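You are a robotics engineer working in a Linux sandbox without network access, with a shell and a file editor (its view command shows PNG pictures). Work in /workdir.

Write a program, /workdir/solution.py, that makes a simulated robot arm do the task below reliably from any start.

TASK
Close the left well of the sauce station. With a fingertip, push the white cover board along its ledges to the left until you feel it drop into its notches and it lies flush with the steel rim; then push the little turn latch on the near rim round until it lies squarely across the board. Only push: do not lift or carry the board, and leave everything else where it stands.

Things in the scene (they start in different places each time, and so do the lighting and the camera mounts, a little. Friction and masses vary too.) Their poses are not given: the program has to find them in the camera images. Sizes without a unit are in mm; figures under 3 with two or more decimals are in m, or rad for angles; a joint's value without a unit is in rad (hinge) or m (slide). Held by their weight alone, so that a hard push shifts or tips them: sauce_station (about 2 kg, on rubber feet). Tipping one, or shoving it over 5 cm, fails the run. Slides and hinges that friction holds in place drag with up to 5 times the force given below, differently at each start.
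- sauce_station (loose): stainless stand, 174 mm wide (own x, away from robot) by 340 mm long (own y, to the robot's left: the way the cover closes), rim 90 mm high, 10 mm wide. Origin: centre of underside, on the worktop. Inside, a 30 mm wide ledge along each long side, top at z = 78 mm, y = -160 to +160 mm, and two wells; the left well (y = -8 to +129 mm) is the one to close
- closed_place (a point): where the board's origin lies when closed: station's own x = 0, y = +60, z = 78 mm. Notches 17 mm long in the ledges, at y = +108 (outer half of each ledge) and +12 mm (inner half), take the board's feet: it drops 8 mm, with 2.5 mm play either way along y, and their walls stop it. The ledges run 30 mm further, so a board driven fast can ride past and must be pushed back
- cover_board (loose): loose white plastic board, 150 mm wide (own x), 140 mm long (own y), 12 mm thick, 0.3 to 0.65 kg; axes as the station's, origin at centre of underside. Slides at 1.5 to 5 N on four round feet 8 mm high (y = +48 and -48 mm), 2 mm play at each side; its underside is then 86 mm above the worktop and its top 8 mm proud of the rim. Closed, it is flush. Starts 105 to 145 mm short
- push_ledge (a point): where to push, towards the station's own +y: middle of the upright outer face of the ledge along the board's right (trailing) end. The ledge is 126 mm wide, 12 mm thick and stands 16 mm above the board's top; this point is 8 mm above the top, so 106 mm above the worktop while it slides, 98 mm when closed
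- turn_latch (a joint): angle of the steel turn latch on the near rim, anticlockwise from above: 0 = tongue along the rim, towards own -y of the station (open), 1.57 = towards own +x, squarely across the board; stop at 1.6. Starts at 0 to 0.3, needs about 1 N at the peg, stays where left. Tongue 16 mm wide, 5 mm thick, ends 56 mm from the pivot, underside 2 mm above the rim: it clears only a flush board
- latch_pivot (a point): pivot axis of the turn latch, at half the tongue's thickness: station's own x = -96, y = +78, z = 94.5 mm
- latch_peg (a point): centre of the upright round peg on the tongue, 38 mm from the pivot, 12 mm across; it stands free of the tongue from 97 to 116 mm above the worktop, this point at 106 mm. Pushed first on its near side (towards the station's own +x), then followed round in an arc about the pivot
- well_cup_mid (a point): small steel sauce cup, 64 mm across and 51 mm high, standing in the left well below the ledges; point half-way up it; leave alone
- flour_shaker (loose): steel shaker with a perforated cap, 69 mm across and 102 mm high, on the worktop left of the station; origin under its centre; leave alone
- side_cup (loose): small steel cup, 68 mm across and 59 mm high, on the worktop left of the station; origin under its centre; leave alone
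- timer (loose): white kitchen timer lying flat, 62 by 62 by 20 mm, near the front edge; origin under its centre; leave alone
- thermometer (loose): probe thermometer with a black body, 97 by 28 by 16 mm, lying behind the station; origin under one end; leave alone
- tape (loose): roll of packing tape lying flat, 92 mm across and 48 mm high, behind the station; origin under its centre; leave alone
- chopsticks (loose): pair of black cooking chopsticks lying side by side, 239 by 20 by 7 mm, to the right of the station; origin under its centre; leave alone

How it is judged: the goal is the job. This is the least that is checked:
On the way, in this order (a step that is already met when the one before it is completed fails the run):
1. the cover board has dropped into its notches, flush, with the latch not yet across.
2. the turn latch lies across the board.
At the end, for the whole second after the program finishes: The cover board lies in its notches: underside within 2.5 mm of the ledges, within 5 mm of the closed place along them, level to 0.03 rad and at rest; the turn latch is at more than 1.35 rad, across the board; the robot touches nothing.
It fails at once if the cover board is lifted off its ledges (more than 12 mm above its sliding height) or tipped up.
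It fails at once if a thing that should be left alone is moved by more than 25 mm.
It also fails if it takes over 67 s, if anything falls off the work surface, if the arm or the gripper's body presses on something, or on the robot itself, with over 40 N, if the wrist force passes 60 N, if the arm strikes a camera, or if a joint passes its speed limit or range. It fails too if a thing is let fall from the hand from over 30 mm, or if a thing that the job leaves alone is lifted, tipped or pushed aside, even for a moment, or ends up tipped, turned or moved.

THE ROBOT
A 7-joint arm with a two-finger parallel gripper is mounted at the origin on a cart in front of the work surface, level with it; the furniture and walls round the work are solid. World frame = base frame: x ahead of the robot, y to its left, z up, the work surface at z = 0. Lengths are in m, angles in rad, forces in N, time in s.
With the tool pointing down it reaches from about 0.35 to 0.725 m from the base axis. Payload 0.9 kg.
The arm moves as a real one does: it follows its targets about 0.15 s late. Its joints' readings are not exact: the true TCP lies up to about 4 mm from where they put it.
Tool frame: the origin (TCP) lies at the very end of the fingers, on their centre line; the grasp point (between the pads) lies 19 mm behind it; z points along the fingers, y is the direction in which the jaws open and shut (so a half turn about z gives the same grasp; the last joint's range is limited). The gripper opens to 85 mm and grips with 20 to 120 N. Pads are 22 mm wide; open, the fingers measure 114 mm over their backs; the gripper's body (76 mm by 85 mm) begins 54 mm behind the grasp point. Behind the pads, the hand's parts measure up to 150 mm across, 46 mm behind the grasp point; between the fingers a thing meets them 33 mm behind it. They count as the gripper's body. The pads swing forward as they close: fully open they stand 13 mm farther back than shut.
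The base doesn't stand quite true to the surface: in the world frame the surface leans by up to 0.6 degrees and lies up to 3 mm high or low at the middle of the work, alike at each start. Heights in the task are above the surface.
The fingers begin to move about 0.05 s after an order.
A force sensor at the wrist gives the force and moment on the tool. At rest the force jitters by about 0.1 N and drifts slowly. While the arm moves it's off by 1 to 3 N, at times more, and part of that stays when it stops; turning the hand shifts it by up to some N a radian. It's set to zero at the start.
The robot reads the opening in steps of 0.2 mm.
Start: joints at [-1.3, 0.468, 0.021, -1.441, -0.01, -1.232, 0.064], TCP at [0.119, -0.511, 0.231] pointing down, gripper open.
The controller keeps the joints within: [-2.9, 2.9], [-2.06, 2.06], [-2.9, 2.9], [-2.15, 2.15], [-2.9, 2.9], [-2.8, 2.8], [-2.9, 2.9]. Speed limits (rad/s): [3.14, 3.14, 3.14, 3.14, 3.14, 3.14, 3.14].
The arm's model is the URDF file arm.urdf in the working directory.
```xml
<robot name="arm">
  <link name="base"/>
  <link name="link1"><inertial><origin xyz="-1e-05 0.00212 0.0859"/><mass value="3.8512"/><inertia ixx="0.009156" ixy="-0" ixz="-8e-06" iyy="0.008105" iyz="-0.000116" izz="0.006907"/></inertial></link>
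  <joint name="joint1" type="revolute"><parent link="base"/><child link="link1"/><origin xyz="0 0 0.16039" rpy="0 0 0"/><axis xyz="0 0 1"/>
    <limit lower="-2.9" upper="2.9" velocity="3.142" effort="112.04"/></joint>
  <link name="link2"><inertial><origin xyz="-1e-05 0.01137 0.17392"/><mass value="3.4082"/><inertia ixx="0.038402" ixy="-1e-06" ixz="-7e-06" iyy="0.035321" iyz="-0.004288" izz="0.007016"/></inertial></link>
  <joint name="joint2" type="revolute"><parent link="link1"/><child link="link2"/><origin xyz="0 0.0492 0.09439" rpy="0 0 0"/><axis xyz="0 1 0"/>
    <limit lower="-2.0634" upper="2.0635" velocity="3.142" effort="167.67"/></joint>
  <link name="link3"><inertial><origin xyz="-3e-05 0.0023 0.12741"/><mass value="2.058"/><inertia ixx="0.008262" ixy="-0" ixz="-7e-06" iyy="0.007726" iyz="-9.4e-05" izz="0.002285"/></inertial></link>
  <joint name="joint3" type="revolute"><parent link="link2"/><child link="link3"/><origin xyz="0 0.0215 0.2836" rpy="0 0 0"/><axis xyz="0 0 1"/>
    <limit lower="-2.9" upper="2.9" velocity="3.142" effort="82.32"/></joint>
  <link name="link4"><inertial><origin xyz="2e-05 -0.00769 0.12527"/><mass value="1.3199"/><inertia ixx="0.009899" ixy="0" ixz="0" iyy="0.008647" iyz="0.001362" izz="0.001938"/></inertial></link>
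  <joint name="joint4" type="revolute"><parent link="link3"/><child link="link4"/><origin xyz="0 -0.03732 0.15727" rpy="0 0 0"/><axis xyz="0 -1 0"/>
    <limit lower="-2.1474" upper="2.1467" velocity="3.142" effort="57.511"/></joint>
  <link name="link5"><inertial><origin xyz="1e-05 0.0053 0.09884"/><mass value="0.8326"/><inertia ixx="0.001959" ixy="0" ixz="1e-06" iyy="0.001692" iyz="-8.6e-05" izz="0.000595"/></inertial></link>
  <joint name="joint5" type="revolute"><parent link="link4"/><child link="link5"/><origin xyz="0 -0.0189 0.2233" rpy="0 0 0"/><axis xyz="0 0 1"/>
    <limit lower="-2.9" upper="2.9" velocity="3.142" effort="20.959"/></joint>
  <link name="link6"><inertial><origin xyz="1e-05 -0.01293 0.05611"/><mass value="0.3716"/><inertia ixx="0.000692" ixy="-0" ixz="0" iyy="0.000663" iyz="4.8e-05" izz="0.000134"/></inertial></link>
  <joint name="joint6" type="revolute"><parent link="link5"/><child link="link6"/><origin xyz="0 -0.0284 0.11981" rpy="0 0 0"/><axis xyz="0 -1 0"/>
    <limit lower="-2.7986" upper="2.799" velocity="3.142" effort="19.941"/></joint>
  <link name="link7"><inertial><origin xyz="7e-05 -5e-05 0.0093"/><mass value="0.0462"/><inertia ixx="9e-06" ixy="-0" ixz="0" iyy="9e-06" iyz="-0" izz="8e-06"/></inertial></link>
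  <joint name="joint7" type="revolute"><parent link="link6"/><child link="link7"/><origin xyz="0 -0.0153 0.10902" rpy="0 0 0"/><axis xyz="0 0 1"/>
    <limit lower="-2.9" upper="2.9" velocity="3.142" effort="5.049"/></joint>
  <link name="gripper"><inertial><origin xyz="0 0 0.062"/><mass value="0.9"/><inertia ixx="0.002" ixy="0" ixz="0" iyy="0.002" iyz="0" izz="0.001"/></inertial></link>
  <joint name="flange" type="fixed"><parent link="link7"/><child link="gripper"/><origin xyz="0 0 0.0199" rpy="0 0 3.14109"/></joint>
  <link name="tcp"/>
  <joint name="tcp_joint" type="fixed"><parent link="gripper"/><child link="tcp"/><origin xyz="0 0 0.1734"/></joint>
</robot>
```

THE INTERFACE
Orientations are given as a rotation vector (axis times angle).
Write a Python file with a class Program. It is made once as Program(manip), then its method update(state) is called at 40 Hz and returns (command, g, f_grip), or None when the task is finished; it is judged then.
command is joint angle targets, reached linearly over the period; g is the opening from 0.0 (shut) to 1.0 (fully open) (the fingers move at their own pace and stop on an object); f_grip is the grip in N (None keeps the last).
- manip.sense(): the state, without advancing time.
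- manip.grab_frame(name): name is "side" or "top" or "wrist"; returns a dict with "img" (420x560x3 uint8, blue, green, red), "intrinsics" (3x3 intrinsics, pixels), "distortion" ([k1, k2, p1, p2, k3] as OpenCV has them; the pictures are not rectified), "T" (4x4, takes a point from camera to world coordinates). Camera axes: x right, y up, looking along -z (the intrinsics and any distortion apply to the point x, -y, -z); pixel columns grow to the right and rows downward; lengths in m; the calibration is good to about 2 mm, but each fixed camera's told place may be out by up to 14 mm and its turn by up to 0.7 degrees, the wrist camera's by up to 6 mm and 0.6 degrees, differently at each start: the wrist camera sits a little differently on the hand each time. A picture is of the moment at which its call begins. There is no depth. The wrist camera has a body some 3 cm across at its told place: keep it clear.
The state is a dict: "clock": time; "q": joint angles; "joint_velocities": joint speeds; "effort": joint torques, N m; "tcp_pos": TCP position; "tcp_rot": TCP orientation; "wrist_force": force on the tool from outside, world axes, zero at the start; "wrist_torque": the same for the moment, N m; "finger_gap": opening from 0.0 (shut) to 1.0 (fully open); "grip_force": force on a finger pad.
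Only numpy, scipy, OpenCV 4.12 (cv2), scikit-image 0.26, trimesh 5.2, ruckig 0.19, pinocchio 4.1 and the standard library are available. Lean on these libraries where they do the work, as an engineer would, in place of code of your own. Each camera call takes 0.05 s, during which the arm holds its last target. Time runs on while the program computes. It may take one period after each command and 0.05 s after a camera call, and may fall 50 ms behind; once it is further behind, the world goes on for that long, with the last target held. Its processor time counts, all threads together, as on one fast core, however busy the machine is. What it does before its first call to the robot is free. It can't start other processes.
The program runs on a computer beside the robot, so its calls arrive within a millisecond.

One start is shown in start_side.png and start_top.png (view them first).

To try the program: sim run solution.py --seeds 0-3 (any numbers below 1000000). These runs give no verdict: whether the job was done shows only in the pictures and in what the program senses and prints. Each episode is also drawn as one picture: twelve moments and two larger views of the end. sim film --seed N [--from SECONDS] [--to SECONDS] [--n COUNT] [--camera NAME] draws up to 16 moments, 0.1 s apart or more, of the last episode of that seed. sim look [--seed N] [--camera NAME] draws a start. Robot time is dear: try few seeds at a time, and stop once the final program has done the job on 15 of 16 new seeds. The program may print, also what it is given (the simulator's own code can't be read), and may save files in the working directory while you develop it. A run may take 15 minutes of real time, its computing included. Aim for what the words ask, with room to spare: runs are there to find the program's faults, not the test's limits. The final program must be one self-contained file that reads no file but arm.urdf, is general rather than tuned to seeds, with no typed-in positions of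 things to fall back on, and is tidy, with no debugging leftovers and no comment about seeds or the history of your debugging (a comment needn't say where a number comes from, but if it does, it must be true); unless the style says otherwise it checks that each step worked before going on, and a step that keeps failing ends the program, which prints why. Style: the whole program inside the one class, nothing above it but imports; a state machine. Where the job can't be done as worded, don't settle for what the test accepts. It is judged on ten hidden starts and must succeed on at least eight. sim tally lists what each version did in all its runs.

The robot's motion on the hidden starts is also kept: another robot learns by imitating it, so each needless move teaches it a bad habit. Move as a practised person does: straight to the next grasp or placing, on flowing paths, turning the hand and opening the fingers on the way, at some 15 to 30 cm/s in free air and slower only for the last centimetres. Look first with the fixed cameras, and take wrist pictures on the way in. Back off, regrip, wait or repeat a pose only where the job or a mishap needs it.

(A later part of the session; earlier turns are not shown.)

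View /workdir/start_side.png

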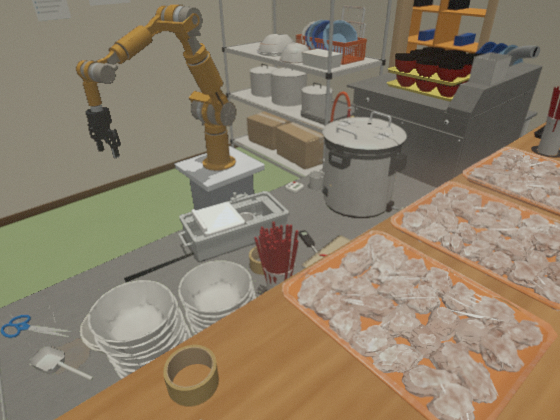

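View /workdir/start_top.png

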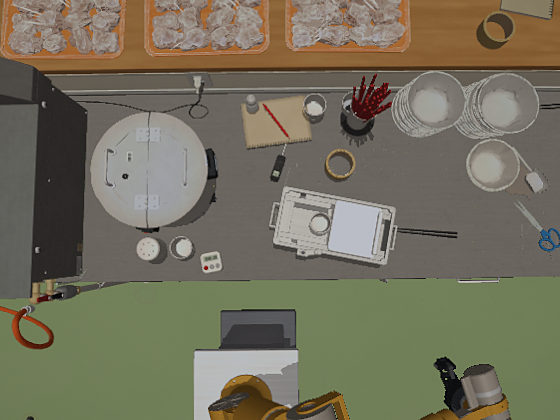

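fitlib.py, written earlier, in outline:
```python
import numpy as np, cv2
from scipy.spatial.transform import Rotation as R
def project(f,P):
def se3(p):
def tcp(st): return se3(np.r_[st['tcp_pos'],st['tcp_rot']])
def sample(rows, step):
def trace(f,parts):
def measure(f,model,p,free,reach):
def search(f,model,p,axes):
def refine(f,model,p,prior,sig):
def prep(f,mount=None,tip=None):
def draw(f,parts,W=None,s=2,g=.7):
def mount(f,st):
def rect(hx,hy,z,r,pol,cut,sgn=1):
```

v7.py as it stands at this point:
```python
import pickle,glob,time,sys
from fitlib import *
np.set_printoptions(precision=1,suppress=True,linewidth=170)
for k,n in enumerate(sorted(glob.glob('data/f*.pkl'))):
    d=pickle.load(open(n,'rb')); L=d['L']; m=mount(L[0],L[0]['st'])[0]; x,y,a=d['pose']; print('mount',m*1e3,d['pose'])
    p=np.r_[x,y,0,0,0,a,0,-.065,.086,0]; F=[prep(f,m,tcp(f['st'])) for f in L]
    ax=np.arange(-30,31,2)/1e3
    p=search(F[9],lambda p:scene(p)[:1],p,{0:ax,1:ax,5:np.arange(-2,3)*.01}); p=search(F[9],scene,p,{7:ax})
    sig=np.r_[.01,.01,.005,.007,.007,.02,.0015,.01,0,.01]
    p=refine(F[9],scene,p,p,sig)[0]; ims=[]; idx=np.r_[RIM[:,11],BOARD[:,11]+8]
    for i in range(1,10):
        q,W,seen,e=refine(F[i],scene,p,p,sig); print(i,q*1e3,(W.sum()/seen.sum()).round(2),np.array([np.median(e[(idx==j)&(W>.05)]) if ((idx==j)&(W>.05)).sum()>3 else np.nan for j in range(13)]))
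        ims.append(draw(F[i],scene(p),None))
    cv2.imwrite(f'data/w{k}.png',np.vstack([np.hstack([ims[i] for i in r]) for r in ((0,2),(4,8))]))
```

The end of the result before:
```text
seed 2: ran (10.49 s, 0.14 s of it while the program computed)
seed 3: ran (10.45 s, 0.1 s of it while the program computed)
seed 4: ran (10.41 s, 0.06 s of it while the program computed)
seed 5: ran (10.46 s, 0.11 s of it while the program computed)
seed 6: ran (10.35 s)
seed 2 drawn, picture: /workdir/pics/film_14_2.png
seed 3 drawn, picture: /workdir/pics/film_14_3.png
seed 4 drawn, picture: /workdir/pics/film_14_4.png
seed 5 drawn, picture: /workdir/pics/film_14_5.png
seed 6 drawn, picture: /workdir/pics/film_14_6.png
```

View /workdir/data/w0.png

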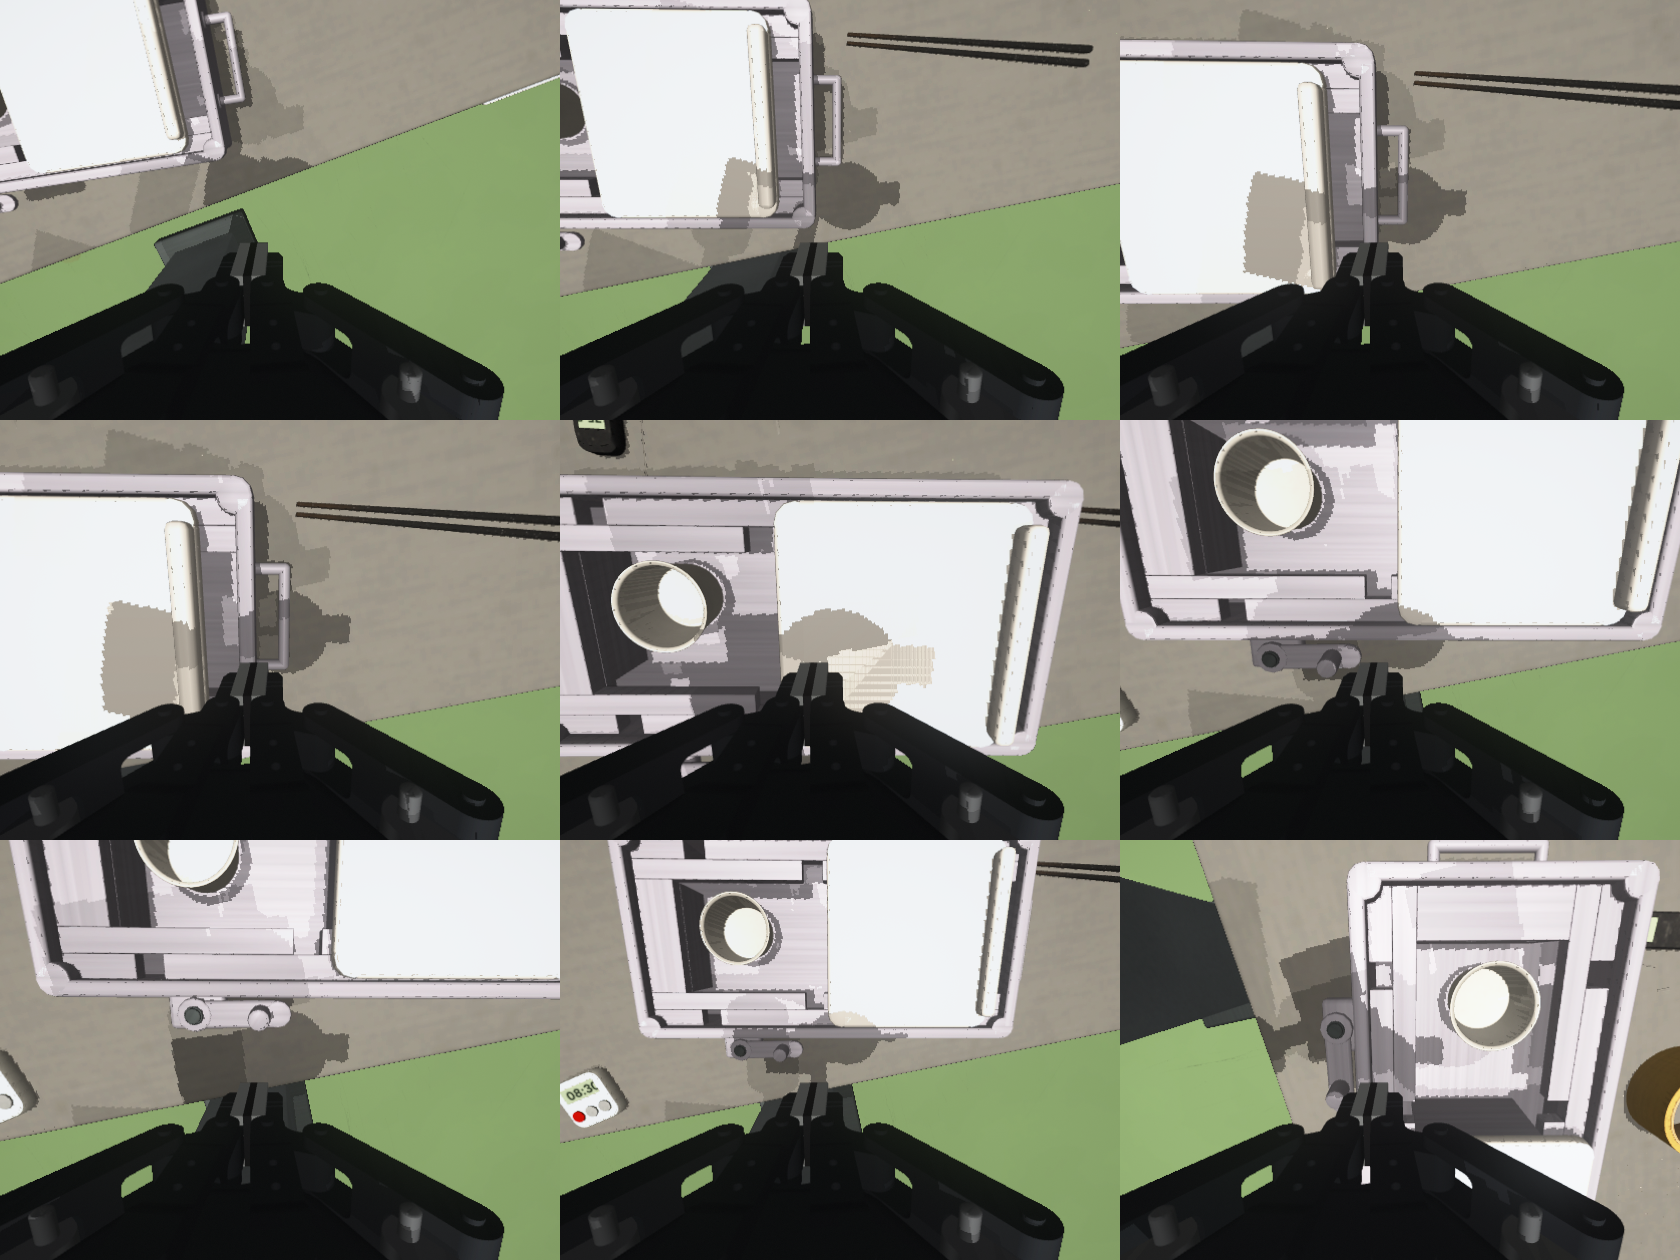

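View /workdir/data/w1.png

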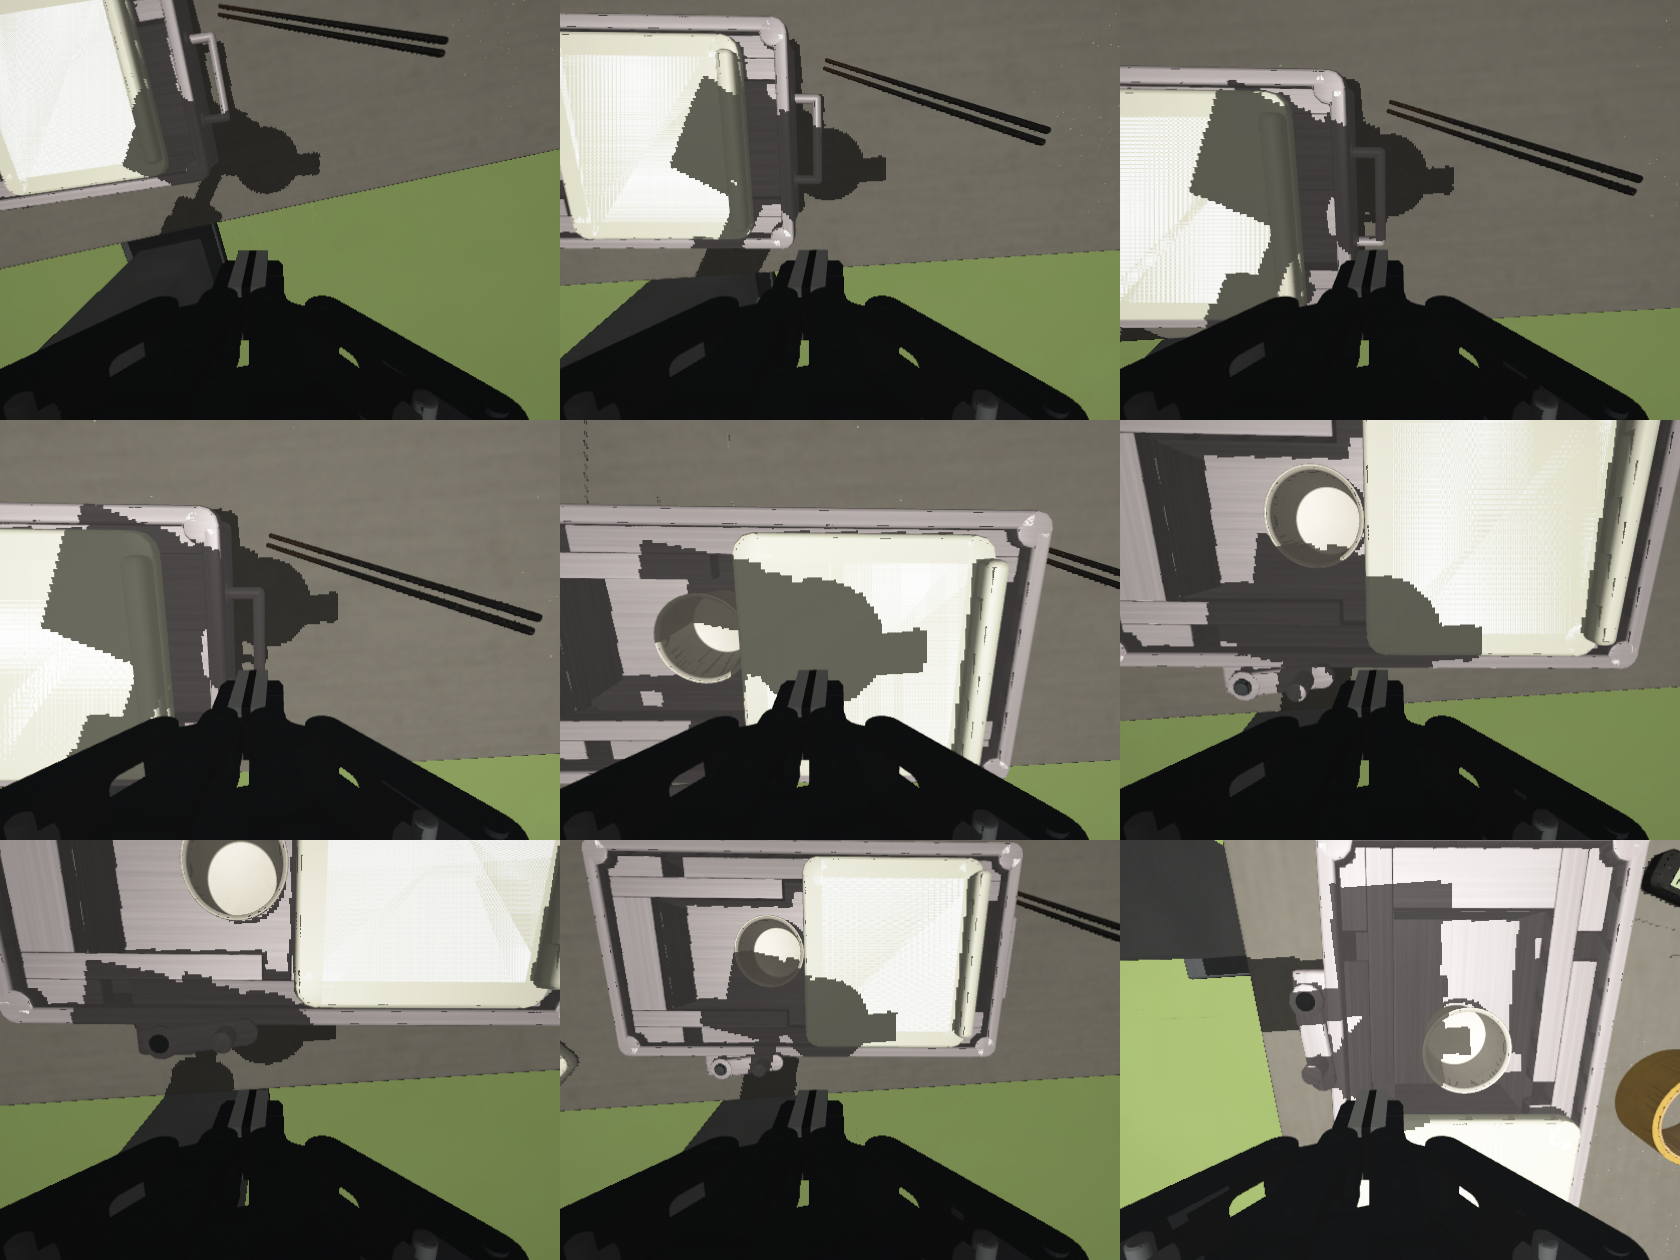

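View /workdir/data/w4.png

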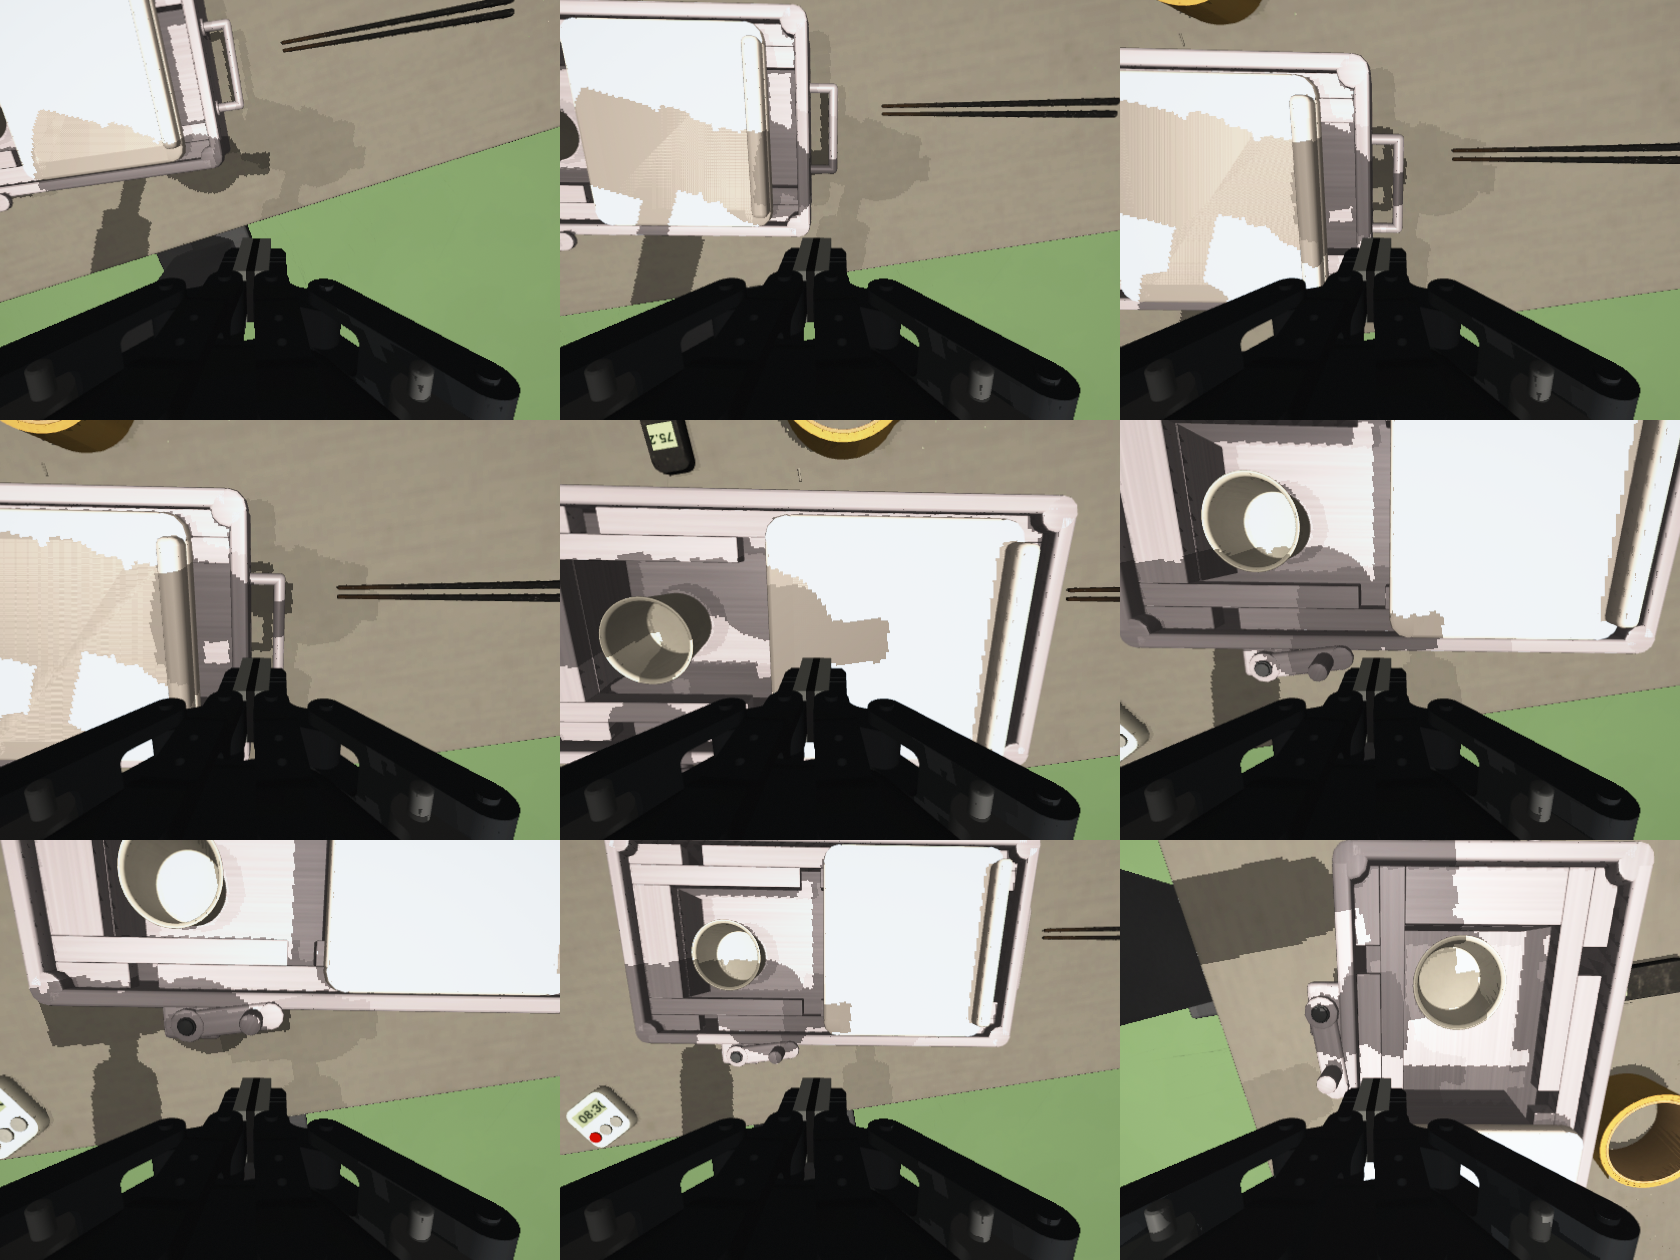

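```bash
cd /workdir; cat > v7.py <<'E'
import pickle,glob,time,sys
from fitlib import *
np.set_printoptions(precision=1,suppress=True,linewidth=190)
RIM=sample(rect(87,170,90,3,1,12)+rect(77,160,90,3,1,12,-1),5)
BOARD=sample(rect(75,70,12,4,1,12)+[((-55,-66,24),(55,-66,24),(0,-1,0),4,1),((-55,-62,24),(55,-62,24),(0,1,0),4,1)],5)
def scene(p):
    S=se3(p); return [(RIM,S),(BOARD,S@se3(np.r_[p[6:9],0,0,p[9]]))]
for k,n in enumerate(sorted(glob.glob('data/f*.pkl'))):
    d=pickle.load(open(n,'rb')); L=d['L']; m=mount(L[0],L[0]['st'])[0]; x,y,a=d['pose']; print('mount',m*1e3,np.array(d['pose'])*1e3)
    p=np.r_[x,y,0,0,0,a,0,-.065,.086,0]; F=[prep(f,m,tcp(f['st'])) for f in L]
    for f in F: f['log']=f['log']*0+np.log(f['img'][...,0].astype('f4')+10)
    ax=np.arange(-30,31,2)/1e3
    p=search(F[2],lambda p:scene(p)[:1],p,{0:ax,1:ax,5:np.arange(-2,3)*.01}); p=search(F[2],scene,p,{7:ax})
    sig=np.r_[.01,.01,.005,.007,.007,.02,.0015,.01,0,.01]
    p=refine(F[2],scene,p,p,sig)[0]; ims=[]; idx=np.r_[RIM[:,11],BOARD[:,11]+8]
    for i in range(1,10):
        q,W,seen,e=refine(F[i],scene,p,p,sig); print(i,q*1e3,(W.sum()/seen.sum()).round(2),np.array([np.median(e[(idx==j)&(W>.01)]) if ((idx==j)&(W>.01)).sum()>3 else np.nan for j in range(14)]))
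        ims.append(draw(F[i],scene(q),W))
    cv2.imwrite(f'data/w{k}.png',np.vstack([np.hstack([ims[i][:640] for i in r]) for r in ((1,2),(4,6))]))
E
python3 v7.py
```

View /workdir/data/w1.png

```text
mount [-1.1  1.1 -3.1] [ 519.8 -209.7 -209.4]
1 [ 540.  -176.4   -2.6    2.1    0.4 -209.3   -0.2  -89.4   86.    -2.5] 0.6 [-0.7  nan -0.1  nan -0.9  nan -0.1  nan -0.2  nan -0.1  nan  nan  nan]
2 [ 540.3 -178.8   -0.1    3.7    0.8 -208.7   -1.2  -89.2   86.    -5.1] 0.52 [ 0.3  nan  0.4  nan -2.  -0.6  0.7  nan -1.1 -0.5  0.   0.9  nan  nan]
3 [ 539.6 -178.5   -0.2    3.2    1.7 -214.1   -0.   -89.1   86.    -2.4] 0.53 [ 0.4 -0.6  0.2  nan  nan -1.1  0.9  nan -0.5 -0.1 -0.   nan  nan  nan]
4 [ 540.  -178.2    0.     2.6    1.7 -215.8   -0.   -89.1   86.    -1.8] 0.5 [ 0.6 -0.8  0.2  nan  nan -0.8  1.2  nan -0.7  0.   0.   nan  nan  nan]
5 [ 539.  -177.6    0.     4.8    3.4 -213.2   -0.2  -87.9   86.    -1.6] 0.49 [ 0.3 -0.8  0.1  nan -2.8 -0.9  nan  nan  nan  0.1  nan  nan  0.   nan]
6 [ 537.2 -181.1   -4.     1.9    0.3 -208.8    0.3  -84.4   86.    -2.4] 0.51 [-0.3  nan  0.1  nan -0.7  nan  nan  nan -0.1  nan  nan  0.  -0.1  nan]
7 [ 539.1 -175.7   -5.8    2.1   -0.4 -211.8    0.4  -87.9   86.    -1.4] 0.51 [-0.8  nan  nan  nan -0.8  nan  nan  nan -0.5  nan  nan  nan  nan  nan]
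8 [ 539.1 -176.4    0.2    1.4    0.6 -210.4    0.5  -90.1   86.    -2.6] 0.46 [-0.4  nan -0.   nan -0.4  nan  nan  nan -0.2  nan  nan  0.3  0.1  nan]
9 [ 538.6 -177.5   -0.7    1.2    0.2 -216.8   -0.5  -88.2   86.    -3.3] 0.46 [-0.7 -0.1  nan  nan -0.5 -2.5  nan  nan  nan  0.4  nan -0.3  nan  nan]
mount [-0.5  1.   4. ] [ 526.5 -266.5  -69.8]
1 [ 526.8 -248.9   -1.3    2.2    1.   -78.7    0.   -67.8   86.    -2.3] 0.59 [-0.7  nan  0.1  nan -1.2  nan -1.2  nan -0.1  nan  0.2  nan -0.2  0.9]
2 [ 526.6 -248.8   -0.6    4.3    1.8  -78.1   -0.7  -67.8   86.    -3.1] 0.54 [ 0.1 -0.7 -0.   nan -1.8 -1.2 -2.2  nan -0.3 -0.2  0.6  0.9 -0.3  nan]
3 [ 526.6 -249.     0.7    3.     1.9  -79.1    0.3  -68.1   86.     1.2] 0.5 [-0.2 -1.2  0.1  nan  nan -0.9 -2.4  nan  0.4  0.3 -0.1  nan  0.1  nan]
4 [ 526.2 -249.    -1.     2.7    1.2  -77.9   -0.7  -67.4   86.     0.1] 0.39 [ nan -0.3 -0.1  nan  nan -2.1 -2.3  nan  nan -0.1  0.   nan  0.1  nan]
5 [ 525.2 -249.5   -2.5    4.1    3.   -77.1    1.   -67.4   86.    -0.7] 0.58 [ nan -1.1 -0.6  nan -0.4 -0.9 -1.8  nan  nan  0.1 -0.1  0.2  0.2 -1.2]
6 [ 523.7 -251.8   -3.1    3.7    0.2  -71.5   -0.3  -66.    86.    -2.7] 0.5 [-0.3  nan -3.2  nan -0.9  nan -0.1  nan -0.   nan  nan -0.  -0.1 -2. ]
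7 [ 524.6 -245.7   -2.5    2.9    0.3  -76.2   -0.   -73.2   86.    -1.3] 0.63 [-1.1  nan  nan  nan -0.5  nan  nan -0.2 -0.   nan  nan  0.1  nan -0.1]
8 [ 525.3 -248.5   -0.1   11.9    1.3  -78.4   -1.1  -68.    86.    -1.8] 0.58 [-0.4 -1.8 -0.9 -0.  -1.2 -0.5 -0.4 -2.1 -1.3 -0.5  nan -0.1 -1.7 -0.5]
9 [ 523.8 -250.7   -0.7    1.8    0.3  -82.8   -0.8  -64.9   86.     0. ] 0.6 [-0.6  0.   nan  nan -1.4 -2.6  nan  0.   nan -0.1  nan  0.   nan  nan]
mount [4.3 0.6 0.5] [ 544.5 -243.  -244.3]
1 [ 535.9 -246.5   -2.6    3.4    1.1 -257.5    0.7  -55.2   86.    -1.8] 0.72 [-0.7  nan -0.5  nan -0.9  nan -0.7  nan -0.1 -0.   0.3  0.2 -0.1  nan]
2 [ 536.2 -246.1   -1.7    3.     1.8 -259.3    0.2  -55.5   86.     0. ] 0.68 [ 0.2 -0.4 -0.6  nan -1.6 -1.4 -0.8  nan -0.5 -0.3  0.3  0.1 -0.3 -2.5]
3 [ 536.1 -245.6   -1.6    2.8    1.9 -258.    -0.2  -55.4   86.    -1.7] 0.69 [ 0.7 -0.5 -0.6  nan  nan -1.1 -0.8  nan -0.5 -0.1  0.2  nan -0.1  nan]
4 [ 536.2 -245.3   -2.3    2.8    1.7 -259.2   -0.4  -55.2   86.     0.5] 0.68 [ nan -0.4 -0.5  nan  nan -1.2 -1.   nan  0.2  0.   0.1  nan  0.   nan]
5 [ 533.8 -245.9   -2.1    3.1    1.3 -258.5   -0.2  -54.8   86.    -0. ] 0.53 [ 1.8 -0.3 -0.5  nan  nan -1.6 -2.2  nan  nan  0.   nan  0.1 -0.1  1.2]
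6 [ 533.6 -245.6   -0.2    2.     0.2 -255.2    1.1  -56.8   86.    -3.4] 0.41 [-0.9  nan  nan  0.1 -1.2  nan -3.   1.1  0.1  nan  nan  0.  -2.7 -0.3]
7 [ 532.3 -239.6   -9.     4.1   -0.2 -259.2    1.1  -63.6   86.    -0.8] 0.69 [-0.8  nan  nan  0.1 -0.4  nan  nan  nan -0.1  nan  nan -0.1  nan  1. ]
8 [ 533.4 -245.7   -0.3    7.3    2.1 -258.1    0.1  -55.8   86.     0.9] 0.61 [-0.6 -0.5 -0.2 -0.  -0.8 -1.  -1.3 -2.2 -1.  -0.5  nan -0.  -1.  -1.1]
9 [ 533.2 -245.1    0.1    1.8   -0.9 -262.3   -0.1  -52.9   86.    -0.1] 0.66 [-0.8 -0.1  nan -0.8 -0.7 -2.1  nan -0.9  nan -0.3  nan -0.1  nan  nan]
mount [ 0.1 -0.6  5.7] [ 549.8 -249.4 -139.6]
1 [ 548.5 -240.3   -2.7    4.4    0.9 -148.5    1.2  -58.9   86.    -3. ] 0.77 [-0.4  nan -0.5  nan -0.4  nan -1.5  nan -0.1  nan -0.   nan  0.   nan]
2 [ 548.4 -240.5   -0.7    6.1    1.1 -147.9    1.1  -59.3   86.    -3.9] 0.63 [-0.   0.1 -0.5  nan -2.3 -1.1 -1.4  nan -0.5 -0.4  0.1  0.4  0.  -2.6]
3 [ 548.4 -240.8   -0.5    5.2    2.  -148.6    1.1  -59.2   86.    -4.2] 0.63 [ 0.5 -0.6 -0.6  nan  nan -1.4 -1.6  nan -0.3 -0.1 -0.1  nan  0.2  nan]
4 [ 548.8 -240.5   -2.6    5.1    2.1 -150.2    1.   -58.8   86.    -2.6] 0.61 [ nan -0.7 -0.4  nan  nan -1.1 -1.6  nan  2.5  0.1 -0.3  nan  0.2  nan]
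5 [ 547.6 -241.3   -2.5    5.5    2.5 -150.3    0.8  -59.1   86.    -2.2] 0.55 [ nan -0.7 -0.6  nan  0.5 -1.1 -1.8  nan  nan -0.   nan  0.1 -0.1 -1.6]
6 [ 545.8 -243.3   -3.1    5.2    0.4 -146.7    1.9  -57.8   86.    -1.8] 0.58 [-0.9  nan -2.8  nan -0.7  nan -0.2 -1.4 -0.1  nan  nan -0.2 -0.1 -2.2]
7 [ 547.3 -234.5   -6.7    4.1   -0.8 -148.5    1.3  -67.6   86.    -2.1] 0.82 [-0.5  nan  nan -1.5 -0.4  nan  nan -0.5 -0.   nan  nan -0.   nan  nan]
8 [ 547.3 -239.9   -0.2   12.7    1.1 -152.1    1.   -60.2   86.     0.5] 0.67 [-0.5 -0.5 -0.5 -0.2 -0.7 -0.7 -0.6 -1.8 -0.9 -0.7  nan -0.4 -1.9 -0.1]
9 [ 546.9 -241.    -0.7    3.5    0.3 -152.5    0.8  -58.3   86.    -1.6] 0.64 [-1.  -0.1  nan  nan -0.7 -2.4  nan  0.   nan -0.2  nan -0.   nan  nan]
mount [-4.4 -0.1 -1.1] [ 557.7 -208.2 -174.5]
1 [ 563.6 -205.7   -0.5    3.7    0.9 -187.5   -0.1  -69.4   86.    -3.7] 0.65 [-1.2  nan -0.6  nan -1.1  nan -1.6  nan -0.1  nan  0.1  0.5  0.  -2.6]
2 [ 563.2 -204.9   -1.2    3.7    1.3 -186.5   -0.5  -69.4   86.    -4.1] 0.64 [-0.1 -0.6 -0.6  nan -1.1 -1.6 -1.4  nan -0.4 -0.2  0.2  0.1 -0.3 -2.5]
3 [ 563.3 -204.6   -0.5    2.8    2.  -190.3   -0.1  -69.5   86.    -0.7] 0.62 [-0.1 -0.9 -0.5  nan  nan -0.9 -1.8  nan  0.4  0.1  0.1  nan -0.1  nan]
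4 [ 564.  -204.1   -5.8    3.2    1.5 -191.1    0.4  -68.4   86.    -0.7] 0.64 [ 0.6 -0.7 -0.6  nan  nan -0.7 -1.5  nan  nan  0.1  0.1  nan -0.1  nan]
5 [ 561.1 -205.2   -3.     2.9    2.6 -189.5    0.5  -69.3   86.     0.1] 0.57 [ 0.4 -0.9 -0.6  nan -0.7 -0.9 -1.9  nan  nan  0.1  1.3  0.4 -0.1 -2. ]
6 [ 559.5 -207.1   -2.1    5.     0.  -184.6   -0.3  -67.9   86.    -4.1] 0.52 [-0.4  nan -2.9  nan -0.3  nan -0.2 -1.9 -0.1  nan  nan -0.1 -0.2 -2.5]
7 [ 560.4 -200.9   -5.7    2.2   -0.4 -188.9   -0.2  -75.6   86.    -1. ] 0.74 [-0.7  nan  nan -0.3 -0.5  nan  nan -2.3 -0.   nan  nan  0.1  nan  nan]
8 [ 561.1 -204.8   -0.4    5.6   -0.6 -183.8   -1.3  -69.9   86.    -4. ] 0.63 [-0.2  nan -1.2 -0.2 -0.8 -0.1 -0.5 -2.2 -0.9 -0.7  nan -0.1 -1.5 -0.3]
9 [ 559.6 -204.7    0.3   -0.1    0.6 -196.5   -0.9  -66.4   86.    -1.6] 0.62 [-0.8 -0.2  nan -1.6 -0.6 -2.4  nan -0.8  nan -0.4  nan -0.1  nan  nan]
```

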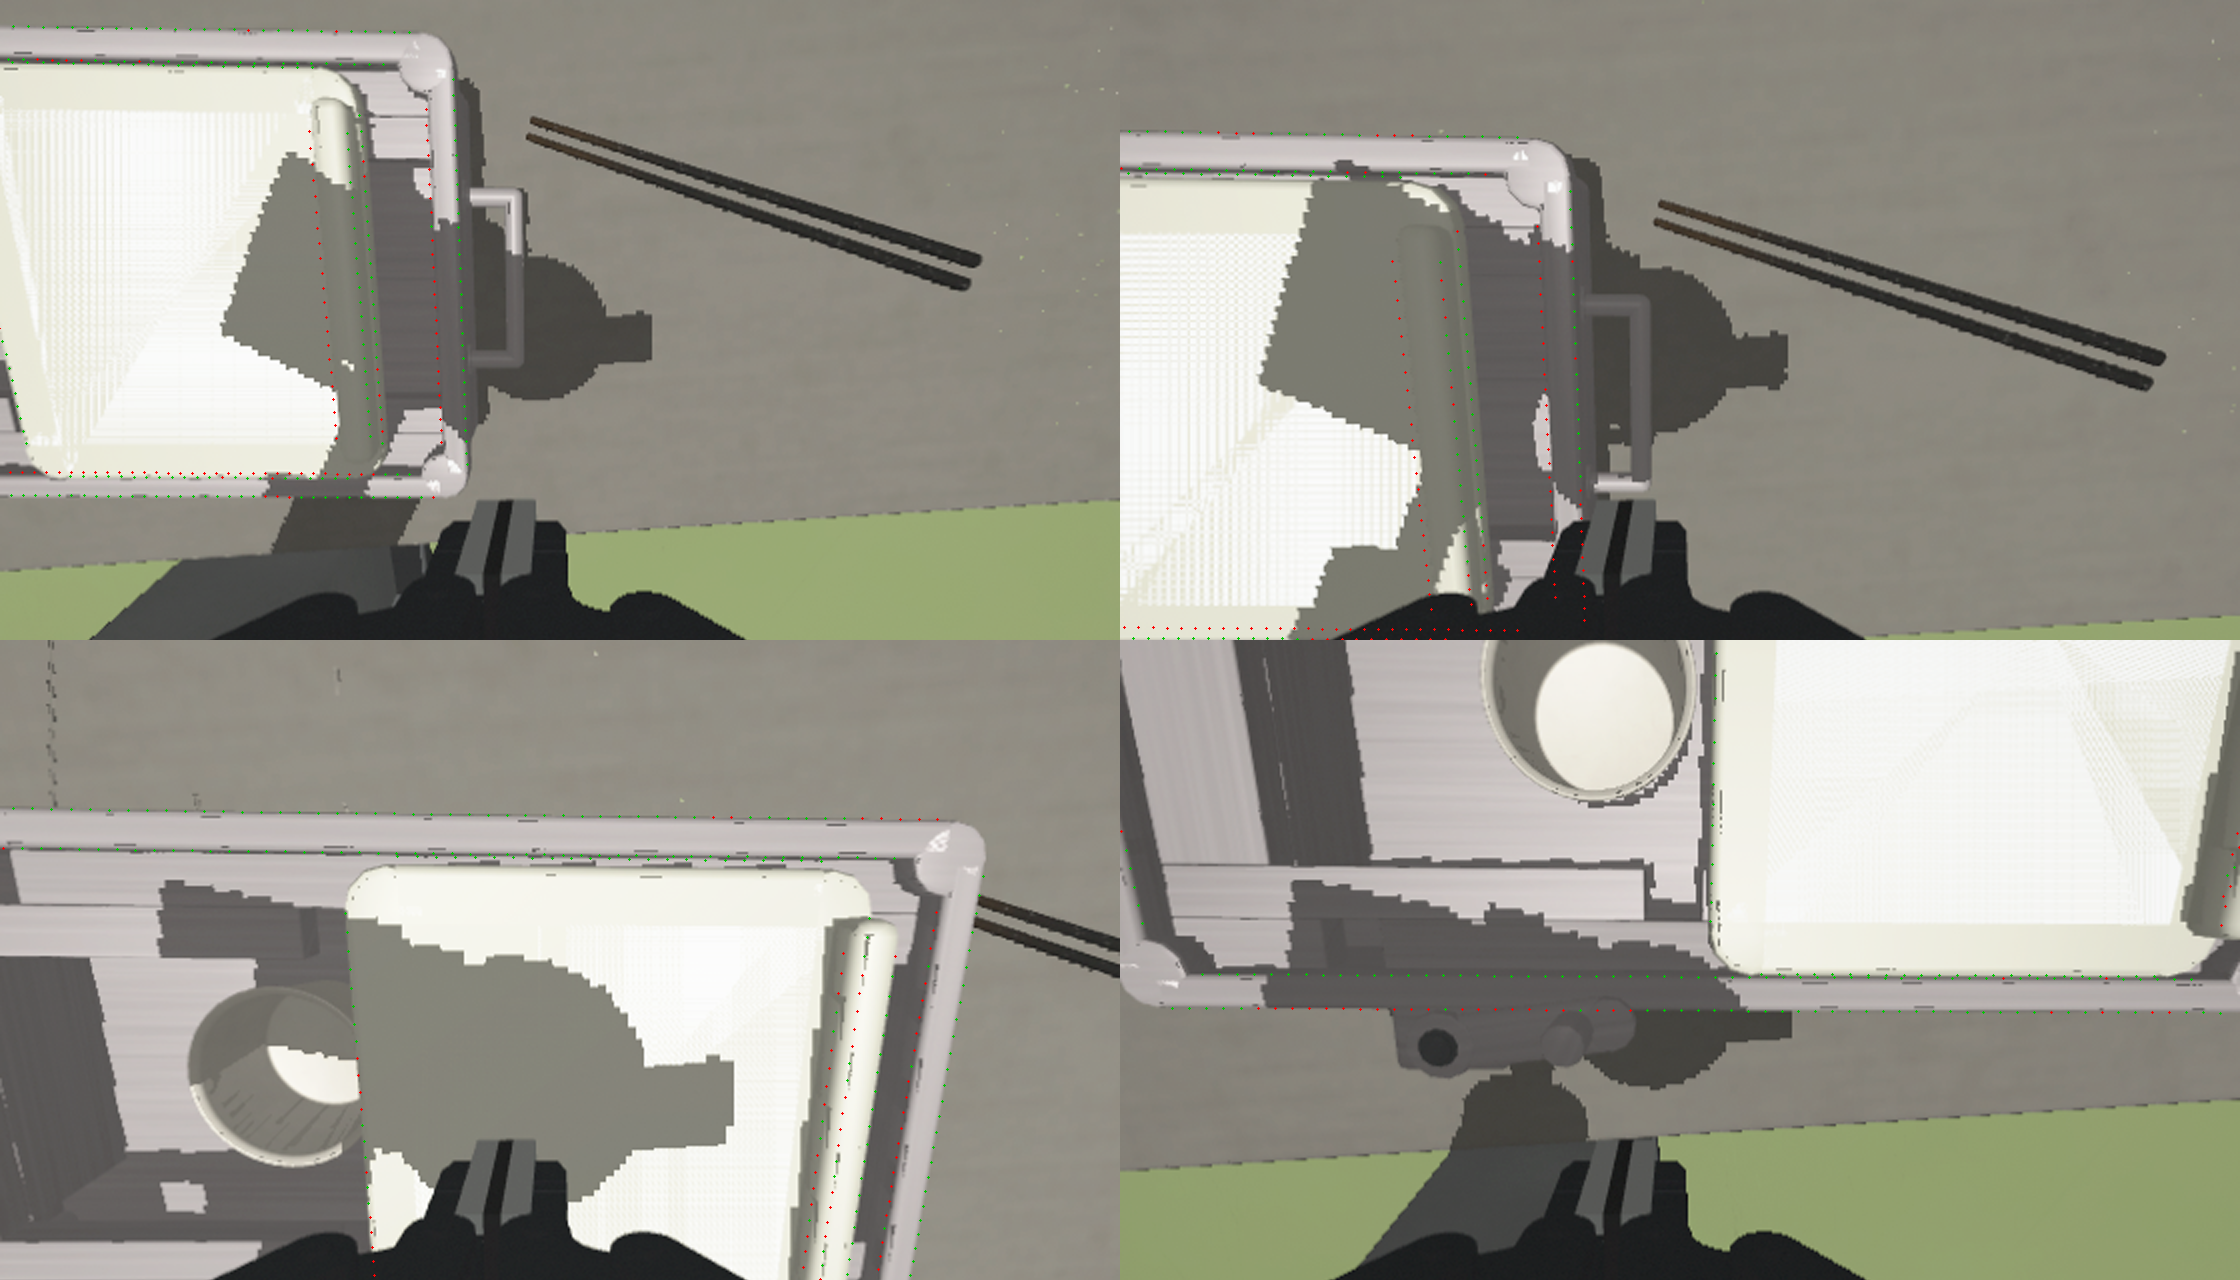

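View /workdir/data/w0.png

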